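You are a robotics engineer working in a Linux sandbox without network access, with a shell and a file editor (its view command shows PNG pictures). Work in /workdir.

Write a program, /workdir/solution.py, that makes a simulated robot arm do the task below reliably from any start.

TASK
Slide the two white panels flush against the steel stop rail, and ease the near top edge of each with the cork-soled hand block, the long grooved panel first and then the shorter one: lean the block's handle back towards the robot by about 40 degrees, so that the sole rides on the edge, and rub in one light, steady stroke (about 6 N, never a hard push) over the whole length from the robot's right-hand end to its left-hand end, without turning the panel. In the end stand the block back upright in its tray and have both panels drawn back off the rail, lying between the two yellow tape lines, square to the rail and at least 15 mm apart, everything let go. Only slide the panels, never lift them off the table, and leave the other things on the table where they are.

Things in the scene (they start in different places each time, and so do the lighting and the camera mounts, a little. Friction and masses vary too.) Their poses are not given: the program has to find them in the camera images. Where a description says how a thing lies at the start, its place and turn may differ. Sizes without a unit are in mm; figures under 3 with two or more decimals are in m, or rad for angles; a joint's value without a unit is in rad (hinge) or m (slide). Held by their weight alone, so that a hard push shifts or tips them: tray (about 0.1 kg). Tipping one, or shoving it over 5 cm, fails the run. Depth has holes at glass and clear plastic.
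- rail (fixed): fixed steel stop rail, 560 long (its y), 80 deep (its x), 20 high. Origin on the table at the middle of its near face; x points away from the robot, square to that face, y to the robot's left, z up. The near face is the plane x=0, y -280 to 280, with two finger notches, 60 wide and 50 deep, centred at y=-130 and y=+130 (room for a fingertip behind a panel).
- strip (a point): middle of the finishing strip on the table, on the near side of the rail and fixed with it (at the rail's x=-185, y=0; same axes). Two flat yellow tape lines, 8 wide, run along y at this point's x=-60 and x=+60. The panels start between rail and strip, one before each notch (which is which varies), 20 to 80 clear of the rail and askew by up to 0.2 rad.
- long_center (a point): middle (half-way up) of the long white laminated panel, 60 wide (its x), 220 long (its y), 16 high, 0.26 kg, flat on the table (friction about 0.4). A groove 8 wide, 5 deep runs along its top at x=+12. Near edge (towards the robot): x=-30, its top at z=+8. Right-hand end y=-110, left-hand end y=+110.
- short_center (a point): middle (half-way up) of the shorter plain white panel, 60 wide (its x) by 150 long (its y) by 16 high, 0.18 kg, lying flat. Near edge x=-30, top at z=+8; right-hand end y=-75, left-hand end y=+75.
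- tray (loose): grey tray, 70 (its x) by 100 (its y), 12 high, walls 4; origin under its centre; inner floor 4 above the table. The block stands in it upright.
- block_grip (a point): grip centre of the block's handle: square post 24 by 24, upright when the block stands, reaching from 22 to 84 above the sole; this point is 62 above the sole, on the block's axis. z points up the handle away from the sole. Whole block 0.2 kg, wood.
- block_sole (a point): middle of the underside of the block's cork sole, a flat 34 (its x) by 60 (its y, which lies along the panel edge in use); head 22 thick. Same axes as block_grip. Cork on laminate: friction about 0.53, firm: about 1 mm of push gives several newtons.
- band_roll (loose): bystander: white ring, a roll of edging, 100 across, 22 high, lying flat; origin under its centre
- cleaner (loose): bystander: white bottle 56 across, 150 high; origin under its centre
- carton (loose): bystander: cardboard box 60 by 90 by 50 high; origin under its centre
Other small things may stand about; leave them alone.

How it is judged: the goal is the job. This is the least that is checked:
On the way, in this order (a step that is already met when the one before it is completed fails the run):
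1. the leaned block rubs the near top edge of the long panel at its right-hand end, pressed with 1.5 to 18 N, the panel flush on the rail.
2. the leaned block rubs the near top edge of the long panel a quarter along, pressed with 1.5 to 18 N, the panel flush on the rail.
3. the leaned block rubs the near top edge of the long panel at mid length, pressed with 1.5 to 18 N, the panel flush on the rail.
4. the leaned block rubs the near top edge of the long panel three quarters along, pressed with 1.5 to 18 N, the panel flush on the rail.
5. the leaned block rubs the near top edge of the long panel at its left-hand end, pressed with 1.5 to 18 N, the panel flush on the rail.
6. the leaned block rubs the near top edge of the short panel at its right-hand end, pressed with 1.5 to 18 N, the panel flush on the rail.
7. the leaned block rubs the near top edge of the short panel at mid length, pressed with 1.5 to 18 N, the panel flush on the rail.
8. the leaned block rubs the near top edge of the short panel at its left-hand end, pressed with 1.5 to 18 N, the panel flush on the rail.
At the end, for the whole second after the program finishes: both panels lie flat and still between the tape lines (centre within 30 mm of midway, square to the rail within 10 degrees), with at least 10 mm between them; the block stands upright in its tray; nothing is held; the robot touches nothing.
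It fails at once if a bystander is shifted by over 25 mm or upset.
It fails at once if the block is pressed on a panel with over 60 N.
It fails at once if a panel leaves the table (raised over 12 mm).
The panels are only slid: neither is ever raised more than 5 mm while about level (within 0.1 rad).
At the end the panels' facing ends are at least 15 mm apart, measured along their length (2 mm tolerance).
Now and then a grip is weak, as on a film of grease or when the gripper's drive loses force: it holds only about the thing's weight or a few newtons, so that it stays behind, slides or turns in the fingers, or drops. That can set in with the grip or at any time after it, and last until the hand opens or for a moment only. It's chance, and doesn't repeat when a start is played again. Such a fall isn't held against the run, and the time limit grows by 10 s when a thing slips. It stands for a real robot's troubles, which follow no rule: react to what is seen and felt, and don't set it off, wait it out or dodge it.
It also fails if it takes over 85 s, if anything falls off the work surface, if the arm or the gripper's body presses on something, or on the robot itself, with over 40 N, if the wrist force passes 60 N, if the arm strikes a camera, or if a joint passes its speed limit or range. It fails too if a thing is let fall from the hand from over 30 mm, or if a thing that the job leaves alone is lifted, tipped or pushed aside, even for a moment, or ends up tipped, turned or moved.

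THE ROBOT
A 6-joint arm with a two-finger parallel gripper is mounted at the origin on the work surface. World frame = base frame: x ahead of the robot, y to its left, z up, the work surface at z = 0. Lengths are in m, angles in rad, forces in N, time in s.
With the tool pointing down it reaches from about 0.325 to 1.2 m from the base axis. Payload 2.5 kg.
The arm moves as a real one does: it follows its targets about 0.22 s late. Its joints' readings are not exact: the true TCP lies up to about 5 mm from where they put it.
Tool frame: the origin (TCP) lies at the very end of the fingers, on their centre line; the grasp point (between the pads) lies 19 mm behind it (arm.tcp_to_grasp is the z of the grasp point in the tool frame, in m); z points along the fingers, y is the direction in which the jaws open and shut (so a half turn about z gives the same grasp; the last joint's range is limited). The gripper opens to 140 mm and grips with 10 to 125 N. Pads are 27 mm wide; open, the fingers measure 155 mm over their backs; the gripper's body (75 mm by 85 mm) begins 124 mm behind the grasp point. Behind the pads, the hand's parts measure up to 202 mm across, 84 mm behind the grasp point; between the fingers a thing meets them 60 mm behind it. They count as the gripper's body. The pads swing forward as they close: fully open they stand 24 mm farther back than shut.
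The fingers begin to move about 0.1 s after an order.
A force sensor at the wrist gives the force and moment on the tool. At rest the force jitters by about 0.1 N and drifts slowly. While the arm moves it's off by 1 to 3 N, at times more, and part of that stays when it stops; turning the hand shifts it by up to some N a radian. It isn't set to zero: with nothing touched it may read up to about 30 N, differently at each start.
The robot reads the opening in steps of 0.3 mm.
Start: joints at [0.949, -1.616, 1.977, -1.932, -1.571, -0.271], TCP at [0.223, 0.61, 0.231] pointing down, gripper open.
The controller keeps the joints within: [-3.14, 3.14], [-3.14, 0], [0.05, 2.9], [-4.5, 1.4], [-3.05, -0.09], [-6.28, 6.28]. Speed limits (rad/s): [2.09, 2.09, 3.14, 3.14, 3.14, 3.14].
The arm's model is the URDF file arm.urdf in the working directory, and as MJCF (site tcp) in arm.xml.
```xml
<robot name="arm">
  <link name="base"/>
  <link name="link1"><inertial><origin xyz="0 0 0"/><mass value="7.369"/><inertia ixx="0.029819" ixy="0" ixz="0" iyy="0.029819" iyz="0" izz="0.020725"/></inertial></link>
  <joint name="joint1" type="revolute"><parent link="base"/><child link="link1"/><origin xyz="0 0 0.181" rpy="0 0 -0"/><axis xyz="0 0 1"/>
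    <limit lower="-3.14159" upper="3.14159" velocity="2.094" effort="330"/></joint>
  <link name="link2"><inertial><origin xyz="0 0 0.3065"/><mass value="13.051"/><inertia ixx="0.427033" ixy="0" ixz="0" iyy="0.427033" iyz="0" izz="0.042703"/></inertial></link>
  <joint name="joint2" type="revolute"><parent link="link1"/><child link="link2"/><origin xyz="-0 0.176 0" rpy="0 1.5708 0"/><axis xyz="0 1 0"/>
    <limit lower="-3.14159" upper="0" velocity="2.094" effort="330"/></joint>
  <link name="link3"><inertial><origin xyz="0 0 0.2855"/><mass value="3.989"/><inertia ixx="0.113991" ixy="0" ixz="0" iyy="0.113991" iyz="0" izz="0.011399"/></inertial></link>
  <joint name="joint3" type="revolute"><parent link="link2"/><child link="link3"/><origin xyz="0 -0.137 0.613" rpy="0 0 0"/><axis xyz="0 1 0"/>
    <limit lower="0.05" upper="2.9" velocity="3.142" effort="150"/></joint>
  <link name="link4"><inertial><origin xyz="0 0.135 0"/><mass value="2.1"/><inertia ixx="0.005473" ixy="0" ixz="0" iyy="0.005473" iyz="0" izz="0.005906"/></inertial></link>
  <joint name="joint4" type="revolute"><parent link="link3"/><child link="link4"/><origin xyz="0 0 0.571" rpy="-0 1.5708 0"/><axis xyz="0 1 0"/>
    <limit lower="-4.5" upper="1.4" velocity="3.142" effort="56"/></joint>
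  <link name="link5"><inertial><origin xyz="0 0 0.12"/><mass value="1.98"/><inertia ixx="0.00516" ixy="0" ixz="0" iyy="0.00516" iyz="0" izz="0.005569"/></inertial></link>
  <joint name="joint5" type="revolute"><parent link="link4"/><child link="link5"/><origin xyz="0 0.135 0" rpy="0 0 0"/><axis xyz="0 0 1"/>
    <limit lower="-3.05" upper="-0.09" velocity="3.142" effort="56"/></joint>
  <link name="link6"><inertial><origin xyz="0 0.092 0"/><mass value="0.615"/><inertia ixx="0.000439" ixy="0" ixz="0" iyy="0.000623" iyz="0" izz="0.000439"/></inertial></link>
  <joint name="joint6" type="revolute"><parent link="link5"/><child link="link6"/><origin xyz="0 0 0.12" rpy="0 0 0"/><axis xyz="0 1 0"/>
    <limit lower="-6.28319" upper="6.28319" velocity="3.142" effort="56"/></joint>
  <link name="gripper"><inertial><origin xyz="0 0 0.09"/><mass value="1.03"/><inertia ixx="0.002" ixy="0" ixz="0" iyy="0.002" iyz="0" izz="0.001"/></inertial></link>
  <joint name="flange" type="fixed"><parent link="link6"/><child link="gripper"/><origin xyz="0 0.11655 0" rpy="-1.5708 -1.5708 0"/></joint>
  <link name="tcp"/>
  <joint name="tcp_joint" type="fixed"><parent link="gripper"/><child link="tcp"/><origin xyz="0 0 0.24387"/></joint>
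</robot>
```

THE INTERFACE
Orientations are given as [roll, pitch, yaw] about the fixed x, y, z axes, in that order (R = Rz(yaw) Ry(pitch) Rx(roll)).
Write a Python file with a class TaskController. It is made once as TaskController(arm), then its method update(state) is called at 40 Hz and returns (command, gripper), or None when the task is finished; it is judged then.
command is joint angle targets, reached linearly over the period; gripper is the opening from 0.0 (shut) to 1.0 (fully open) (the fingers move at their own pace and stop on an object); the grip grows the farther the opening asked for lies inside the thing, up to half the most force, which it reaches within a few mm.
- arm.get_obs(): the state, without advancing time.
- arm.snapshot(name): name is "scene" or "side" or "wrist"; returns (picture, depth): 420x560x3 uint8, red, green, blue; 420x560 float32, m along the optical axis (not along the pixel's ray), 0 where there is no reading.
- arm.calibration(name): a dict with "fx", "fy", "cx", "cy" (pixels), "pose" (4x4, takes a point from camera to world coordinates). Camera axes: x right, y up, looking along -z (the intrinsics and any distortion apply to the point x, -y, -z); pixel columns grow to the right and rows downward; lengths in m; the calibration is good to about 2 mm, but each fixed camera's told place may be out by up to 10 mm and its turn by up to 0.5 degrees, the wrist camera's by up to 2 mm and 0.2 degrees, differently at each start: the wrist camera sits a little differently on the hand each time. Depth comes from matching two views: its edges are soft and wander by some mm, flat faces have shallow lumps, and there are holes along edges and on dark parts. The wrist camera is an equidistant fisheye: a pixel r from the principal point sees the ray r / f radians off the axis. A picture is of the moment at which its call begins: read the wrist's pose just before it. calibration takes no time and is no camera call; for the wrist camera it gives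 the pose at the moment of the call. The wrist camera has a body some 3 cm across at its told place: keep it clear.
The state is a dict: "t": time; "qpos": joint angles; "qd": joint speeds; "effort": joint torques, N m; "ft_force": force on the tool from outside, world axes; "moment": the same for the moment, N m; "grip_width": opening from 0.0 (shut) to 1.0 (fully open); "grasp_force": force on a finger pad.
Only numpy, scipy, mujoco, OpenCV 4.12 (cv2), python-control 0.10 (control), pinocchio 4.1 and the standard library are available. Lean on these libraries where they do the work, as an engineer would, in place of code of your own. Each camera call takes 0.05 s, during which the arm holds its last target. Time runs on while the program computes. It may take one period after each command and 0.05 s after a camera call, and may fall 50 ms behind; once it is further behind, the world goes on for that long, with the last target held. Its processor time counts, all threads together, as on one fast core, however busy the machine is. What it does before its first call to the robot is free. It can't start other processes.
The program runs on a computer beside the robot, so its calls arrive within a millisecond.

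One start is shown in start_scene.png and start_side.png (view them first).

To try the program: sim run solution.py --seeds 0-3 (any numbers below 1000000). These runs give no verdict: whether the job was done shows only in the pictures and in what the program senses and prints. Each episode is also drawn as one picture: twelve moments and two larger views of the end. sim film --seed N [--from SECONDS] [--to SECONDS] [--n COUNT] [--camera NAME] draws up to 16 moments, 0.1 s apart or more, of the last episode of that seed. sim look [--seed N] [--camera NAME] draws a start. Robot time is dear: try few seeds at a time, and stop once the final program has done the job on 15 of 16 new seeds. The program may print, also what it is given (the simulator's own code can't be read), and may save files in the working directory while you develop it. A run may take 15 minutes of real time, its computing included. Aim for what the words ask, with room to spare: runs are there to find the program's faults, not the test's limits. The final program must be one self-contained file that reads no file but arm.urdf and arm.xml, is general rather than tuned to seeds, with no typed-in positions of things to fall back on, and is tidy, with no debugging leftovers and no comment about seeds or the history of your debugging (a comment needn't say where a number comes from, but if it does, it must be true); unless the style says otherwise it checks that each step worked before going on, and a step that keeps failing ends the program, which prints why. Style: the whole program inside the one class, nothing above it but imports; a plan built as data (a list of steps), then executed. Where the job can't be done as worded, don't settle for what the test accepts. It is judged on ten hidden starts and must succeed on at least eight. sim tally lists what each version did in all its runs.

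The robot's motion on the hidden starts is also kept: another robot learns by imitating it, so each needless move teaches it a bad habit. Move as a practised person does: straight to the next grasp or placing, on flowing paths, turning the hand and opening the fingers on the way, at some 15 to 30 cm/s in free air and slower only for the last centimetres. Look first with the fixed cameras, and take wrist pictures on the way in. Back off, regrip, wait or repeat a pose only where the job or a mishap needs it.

View /workdir/start_scene.png

View /workdir/start_side.png

```bash
cd /workdir; ls -la; cat arm.xml; sim --help; nproc; python3 -V
```

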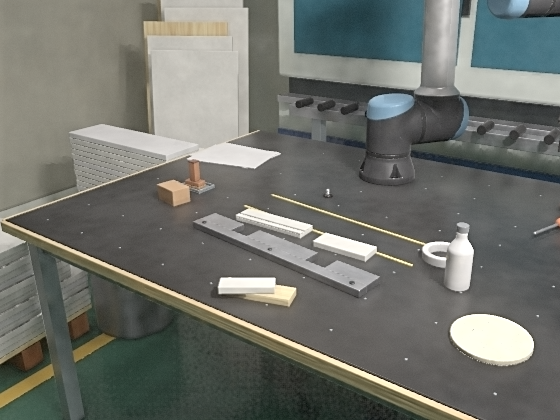

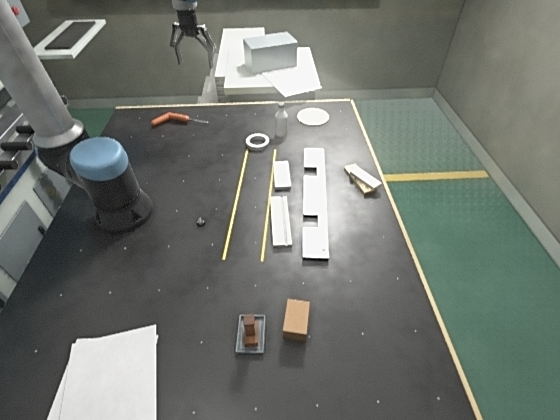

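```text
total 632
drwxr-xr-x  3 agent agent   4096 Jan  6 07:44 .
drwxr-xr-x 23 root  root    4096 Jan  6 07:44 ..
-rw-r--r--  1 agent agent   2862 Jan  1  1970 arm.urdf
-rw-r--r--  1 agent agent   1916 Jan  1  1970 arm.xml
drwxr-xr-x  2 agent agent   4096 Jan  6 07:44 pics
-rw-r--r--  1 agent agent 313782 Jan  1  1970 start_scene.png
-rw-r--r--  1 agent agent 307928 Jan  1  1970 start_side.png
<mujoco model="arm">
  <compiler angle="radian" eulerseq="XYZ"/>
  <worldbody>
    <body name="link1" pos="0 0 0.181" euler="0 0 -0">
      <joint name="joint1" axis="0 0 1" range="-3.14159 3.14159" armature="7.39"/>
      <inertial pos="0 0 0" mass="7.369" fullinertia="0.029819 0.029819 0.020725 0 0 0"/>
      <body name="link2" pos="-0 0.176 0" euler="0 1.5708 0">
        <joint name="joint2" axis="0 1 0" range="-3.14159 0" armature="7.4"/>
        <inertial pos="0 0 0.3065" mass="13.051" fullinertia="0.427033 0.427033 0.042703 0 0 0"/>
        <body name="link3" pos="0 -0.137 0.613" euler="0 0 0">
          <joint name="joint3" axis="0 1 0" range="0.05 2.9" armature="2.78"/>
          <inertial pos="0 0 0.2855" mass="3.989" fullinertia="0.113991 0.113991 0.011399 0 0 0"/>
          <body name="link4" pos="0 0 0.571" euler="-0 1.5708 0">
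            <joint name="joint4" axis="0 1 0" range="-4.5 1.4" armature="0.849"/>
            <inertial pos="0 0.135 0" mass="2.1" fullinertia="0.005473 0.005473 0.005906 0 0 0"/>
            <body name="link5" pos="0 0.135 0" euler="0 0 0">
              <joint name="joint5" axis="0 0 1" range="-3.05 -0.09" armature="0.84"/>
              <inertial pos="0 0 0.12" mass="1.98" fullinertia="0.00516 0.00516 0.005569 0 0 0"/>
              <body name="link6" pos="0 0 0.12" euler="0 0 0">
                <joint name="joint6" axis="0 1 0" range="-6.28319 6.28319" armature="0.833"/>
                <inertial pos="0 0.092 0" mass="0.615" fullinertia="0.000439 0.000623 0.000439 0 0 0"/>
                <body name="gripper" pos="0 0.11655 0" euler="-1.5708 -1.5708 0">
                  <inertial pos="0 0 0.090" mass="1.03" diaginertia="0.002 0.002 0.001"/>
                  <site name="tcp" pos="0 0 0.24387"/>
                </body>
              </body>
            </body>
          </body>
        </body>
      </body>
    </body>
  </worldbody>
</mujoco>usage: sim [-h] {run,look,film,tally} ...

positional arguments:
  {run,look,film,tally}

options:
  -h, --help            show this help message and exit
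4
Python 3.13.15
```

```bash
cd /workdir; for c in run look film tally; do sim $c --help; done; cat arm.urdf | tail -12; python3 -c "import matplotlib; print(matplotlib.__version__)"; pip list 2>/dev/null
```

```bash
cd /workdir; for s in 1 2 3 4 5 6; do sim look --seed $s --camera side; done; sim look --seed 1 --camera wrist; ls pics
```

```text
usage: sim run [-h] [--seeds SEEDS] [--film] program

positional arguments:
  program

options:
  -h, --help     show this help message and exit
  --seeds SEEDS
  --film
usage: sim look [-h] [--seed SEED] [--camera CAMERA]

options:
  -h, --help       show this help message and exit
  --seed SEED
  --camera CAMERA
usage: sim film [-h] [--seed SEED] [--from START] [--to STOP] [--n N]
                [--camera CAMERA]

options:
  -h, --help       show this help message and exit
  --seed SEED
  --from START
  --to STOP
  --n N
  --camera CAMERA
usage: sim tally [-h] [program]

positional arguments:
  program

options:
  -h, --help  show this help message and exit
    <limit lower="-4.5" upper="1.4" velocity="3.142" effort="56"/></joint>
  <link name="link5"><inertial><origin xyz="0 0 0.12"/><mass value="1.98"/><inertia ixx="0.00516" ixy="0" ixz="0" iyy="0.00516" iyz="0" izz="0.005569"/></inertial></link>
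  <joint name="joint5" type="revolute"><parent link="link4"/><child link="link5"/><origin xyz="0 0.135 0" rpy="0 0 0"/><axis xyz="0 0 1"/>
    <limit lower="-3.05" upper="-0.09" velocity="3.142" effort="56"/></joint>
  <link name="link6"><inertial><origin xyz="0 0.092 0"/><mass value="0.615"/><inertia ixx="0.000439" ixy="0" ixz="0" iyy="0.000623" iyz="0" izz="0.000439"/></inertial></link>
  <joint name="joint6" type="revolute"><parent link="link5"/><child link="link6"/><origin xyz="0 0 0.12" rpy="0 0 0"/><axis xyz="0 1 0"/>
    <limit lower="-6.28319" upper="6.28319" velocity="3.142" effort="56"/></joint>
  <link name="gripper"><inertial><origin xyz="0 0 0.09"/><mass value="1.03"/><inertia ixx="0.002" ixy="0" ixz="0" iyy="0.002" iyz="0" izz="0.001"/></inertial></link>
  <joint name="flange" type="fixed"><parent link="link6"/><child link="gripper"/><origin xyz="0 0.11655 0" rpy="-1.5708 -1.5708 0"/></joint>
  <link name="tcp"/>
  <joint name="tcp_joint" type="fixed"><parent link="gripper"/><child link="tcp"/><origin xyz="0 0 0.24387"/></joint>
</robot>3.11.2
```

```text
picture: /workdir/pics/look_1.png
picture: /workdir/pics/look_2.png
picture: /workdir/pics/look_3.png
picture: /workdir/pics/look_4.png
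picture: /workdir/pics/look_5.png
picture: /workdir/pics/look_6.png
picture: /workdir/pics/look_7.png
look_1.png
look_2.png
look_3.png
look_4.png
look_5.png
look_6.png
look_7.png
```

```bash
cd /workdir; python3 -c "
import cv2,numpy as np
im=[cv2.imread(f'pics/look_{i}.png') for i in range(1,7)]
print(im[0].shape)
cv2.imwrite('m.png',np.vstack([np.hstack(im[:3]),np.hstack(im[3:])]))"
```

View /workdir/m.png

View /workdir/pics/look_7.png

```text
(420, 560, 3)
```

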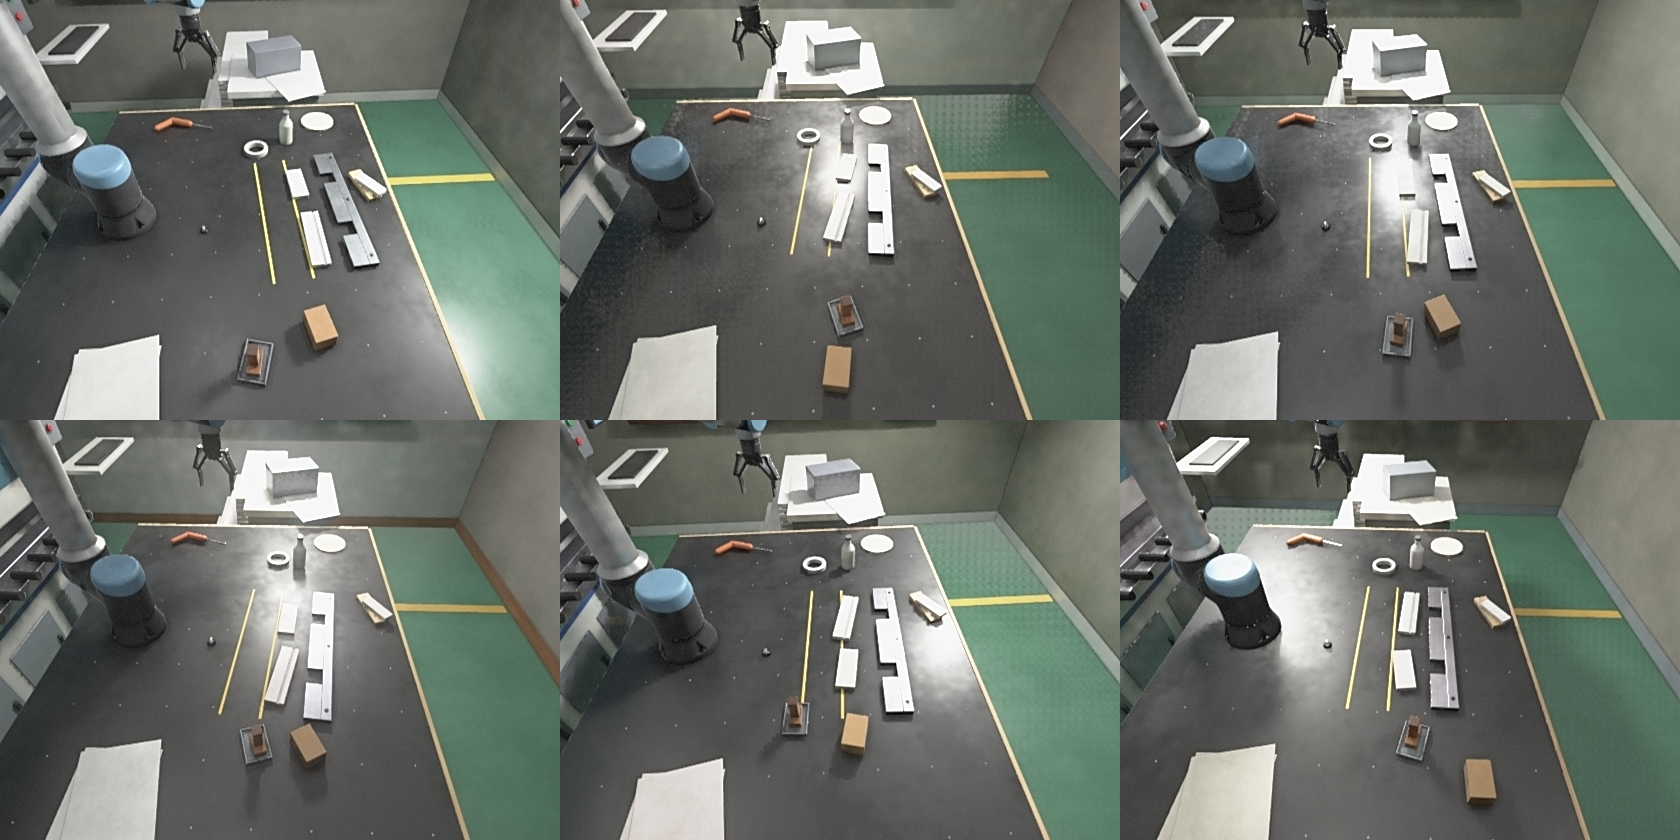

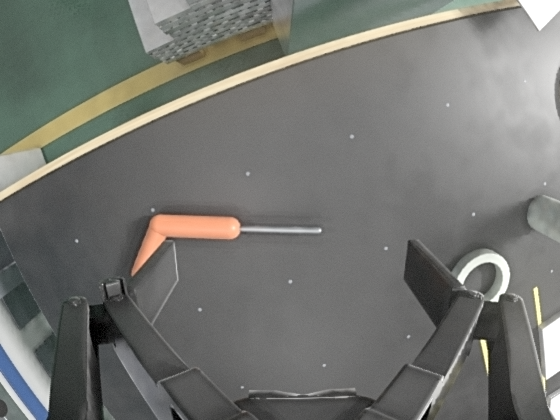

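```bash
cd /workdir; mkdir -p dev data; cat > dev/probe0.py <<'E'
import numpy as np, pickle, time, os
class TaskController:
    def __init__(s, arm):
        s.arm=arm
    def update(s, st):
        d={'st':st}
        for n in ('scene','side','wrist'):
            c=s.arm.calibration(n); d[n]=(s.arm.snapshot(n),c)
        k=len([f for f in os.listdir('data') if f.startswith('p0_')])
        pickle.dump(d,open(f'data/p0_{time.time():.3f}.pkl','wb'))
        print(st, s.arm.tcp_to_grasp, {n:d[n][1] for n in ('scene','side','wrist')})
        return None
E
sim run dev/probe0.py --seeds 0; sim run dev/probe0.py --seeds 1-7 >/dev/null; ls data pics
```

```text
seed 0: ran (1.45 s)
  peaks (forces smoothed over 0.04 s; joint_speed as a share of its limit): {'wrist_N': 0.02, 'joint_speed': 0.0}
  printed:
    {'t': 0.0, 'qpos': array([ 0.94898674, -1.61630719,  1.97742542, -1.93189501, -1.57079937,
           -0.27103464]), 'qd': array([ 1.58588567e-03, -8.59285957e-04, -3.17556426e-03, -9.78284911e-04,
           -3.00488943e-03, -6.06247783e-05]), 'effort': array([ 2.19363903e-02, -4.00119117e+01, -4.47859844e+01, -4.30174399e+00,
           -6.87242037e-04,  1.14279082e-02]), 'ft_force': array([ 3.11362899,  5.69047428, -9.51279468]), 'moment': array([ 0.13846163, -0.18130322, -0.061828  ]), 'grasp_force': 0.0, 'grip_width': 1.0008} -0.0188 {'scene': {'fx': 567.0722450264216, 'fy': 567.0722450264216, 'cx': 289.366662506231, 'cy': 197.62834278315782, 'pose': array([[-0.58313842, -0.31638586,  0.74823096,  1.66959092],
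           [ 0.8122896 , -0.24026741,  0.531467  ,  0.79345363],
           [ 0.01162687,  0.91769906,  0.3971061 ,  0.67613151],
           [ 0.        ,  0.        ,  0.        ,  1.        ]])}, 'side': {'fx': 342.4482731377127, 'fy': 342.4482731377127, 'cx': 278.5552731377801, 'cy': 205.0923322279148, 'pose': array([[ 0.99982163,  0.01076581, -0.01551782,  0.51445848],
           [-0.01861382,  0.70083802, -0.71307755, -0.85239263],
           [ 0.00319862,  0.71323921,  0.70091341,  0.86393343],
           [ 0.        ,  0.        ,  0.        ,  1.        ]])}, 'wrist': {'fx': 366.0634069321024, 'fy': 366.0634069321024, 'cx': 281.49001866331673, 'cy': 206.8839005028022, 'pose': array([[ 9.38987596e-01,  3.32801844e-01,  8.68632658e-02,
             2.45047992e-01],
           [-3.43951003e-01,  9.08579559e-01,  2.37025086e-01,
             6.91959960e-01],
           [-3.98019576e-05, -2.52440323e-01,  9.67612465e-01,
             4.54132166e-01],
           [ 0.00000000e+00,  0.00000000e+00,  0.00000000e+00,
             1.00000000e+00]])}}
1 run
data:
p0_1799221605.679.pkl
p0_1799221610.586.pkl
p0_1799221610.841.pkl
p0_1799221611.324.pkl
p0_1799221611.469.pkl
p0_1799221614.869.pkl
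p0_1799221615.508.pkl
p0_1799221615.577.pkl

pics:
look_1.png
look_2.png
look_3.png
look_4.png
look_5.png
look_6.png
look_7.png
```

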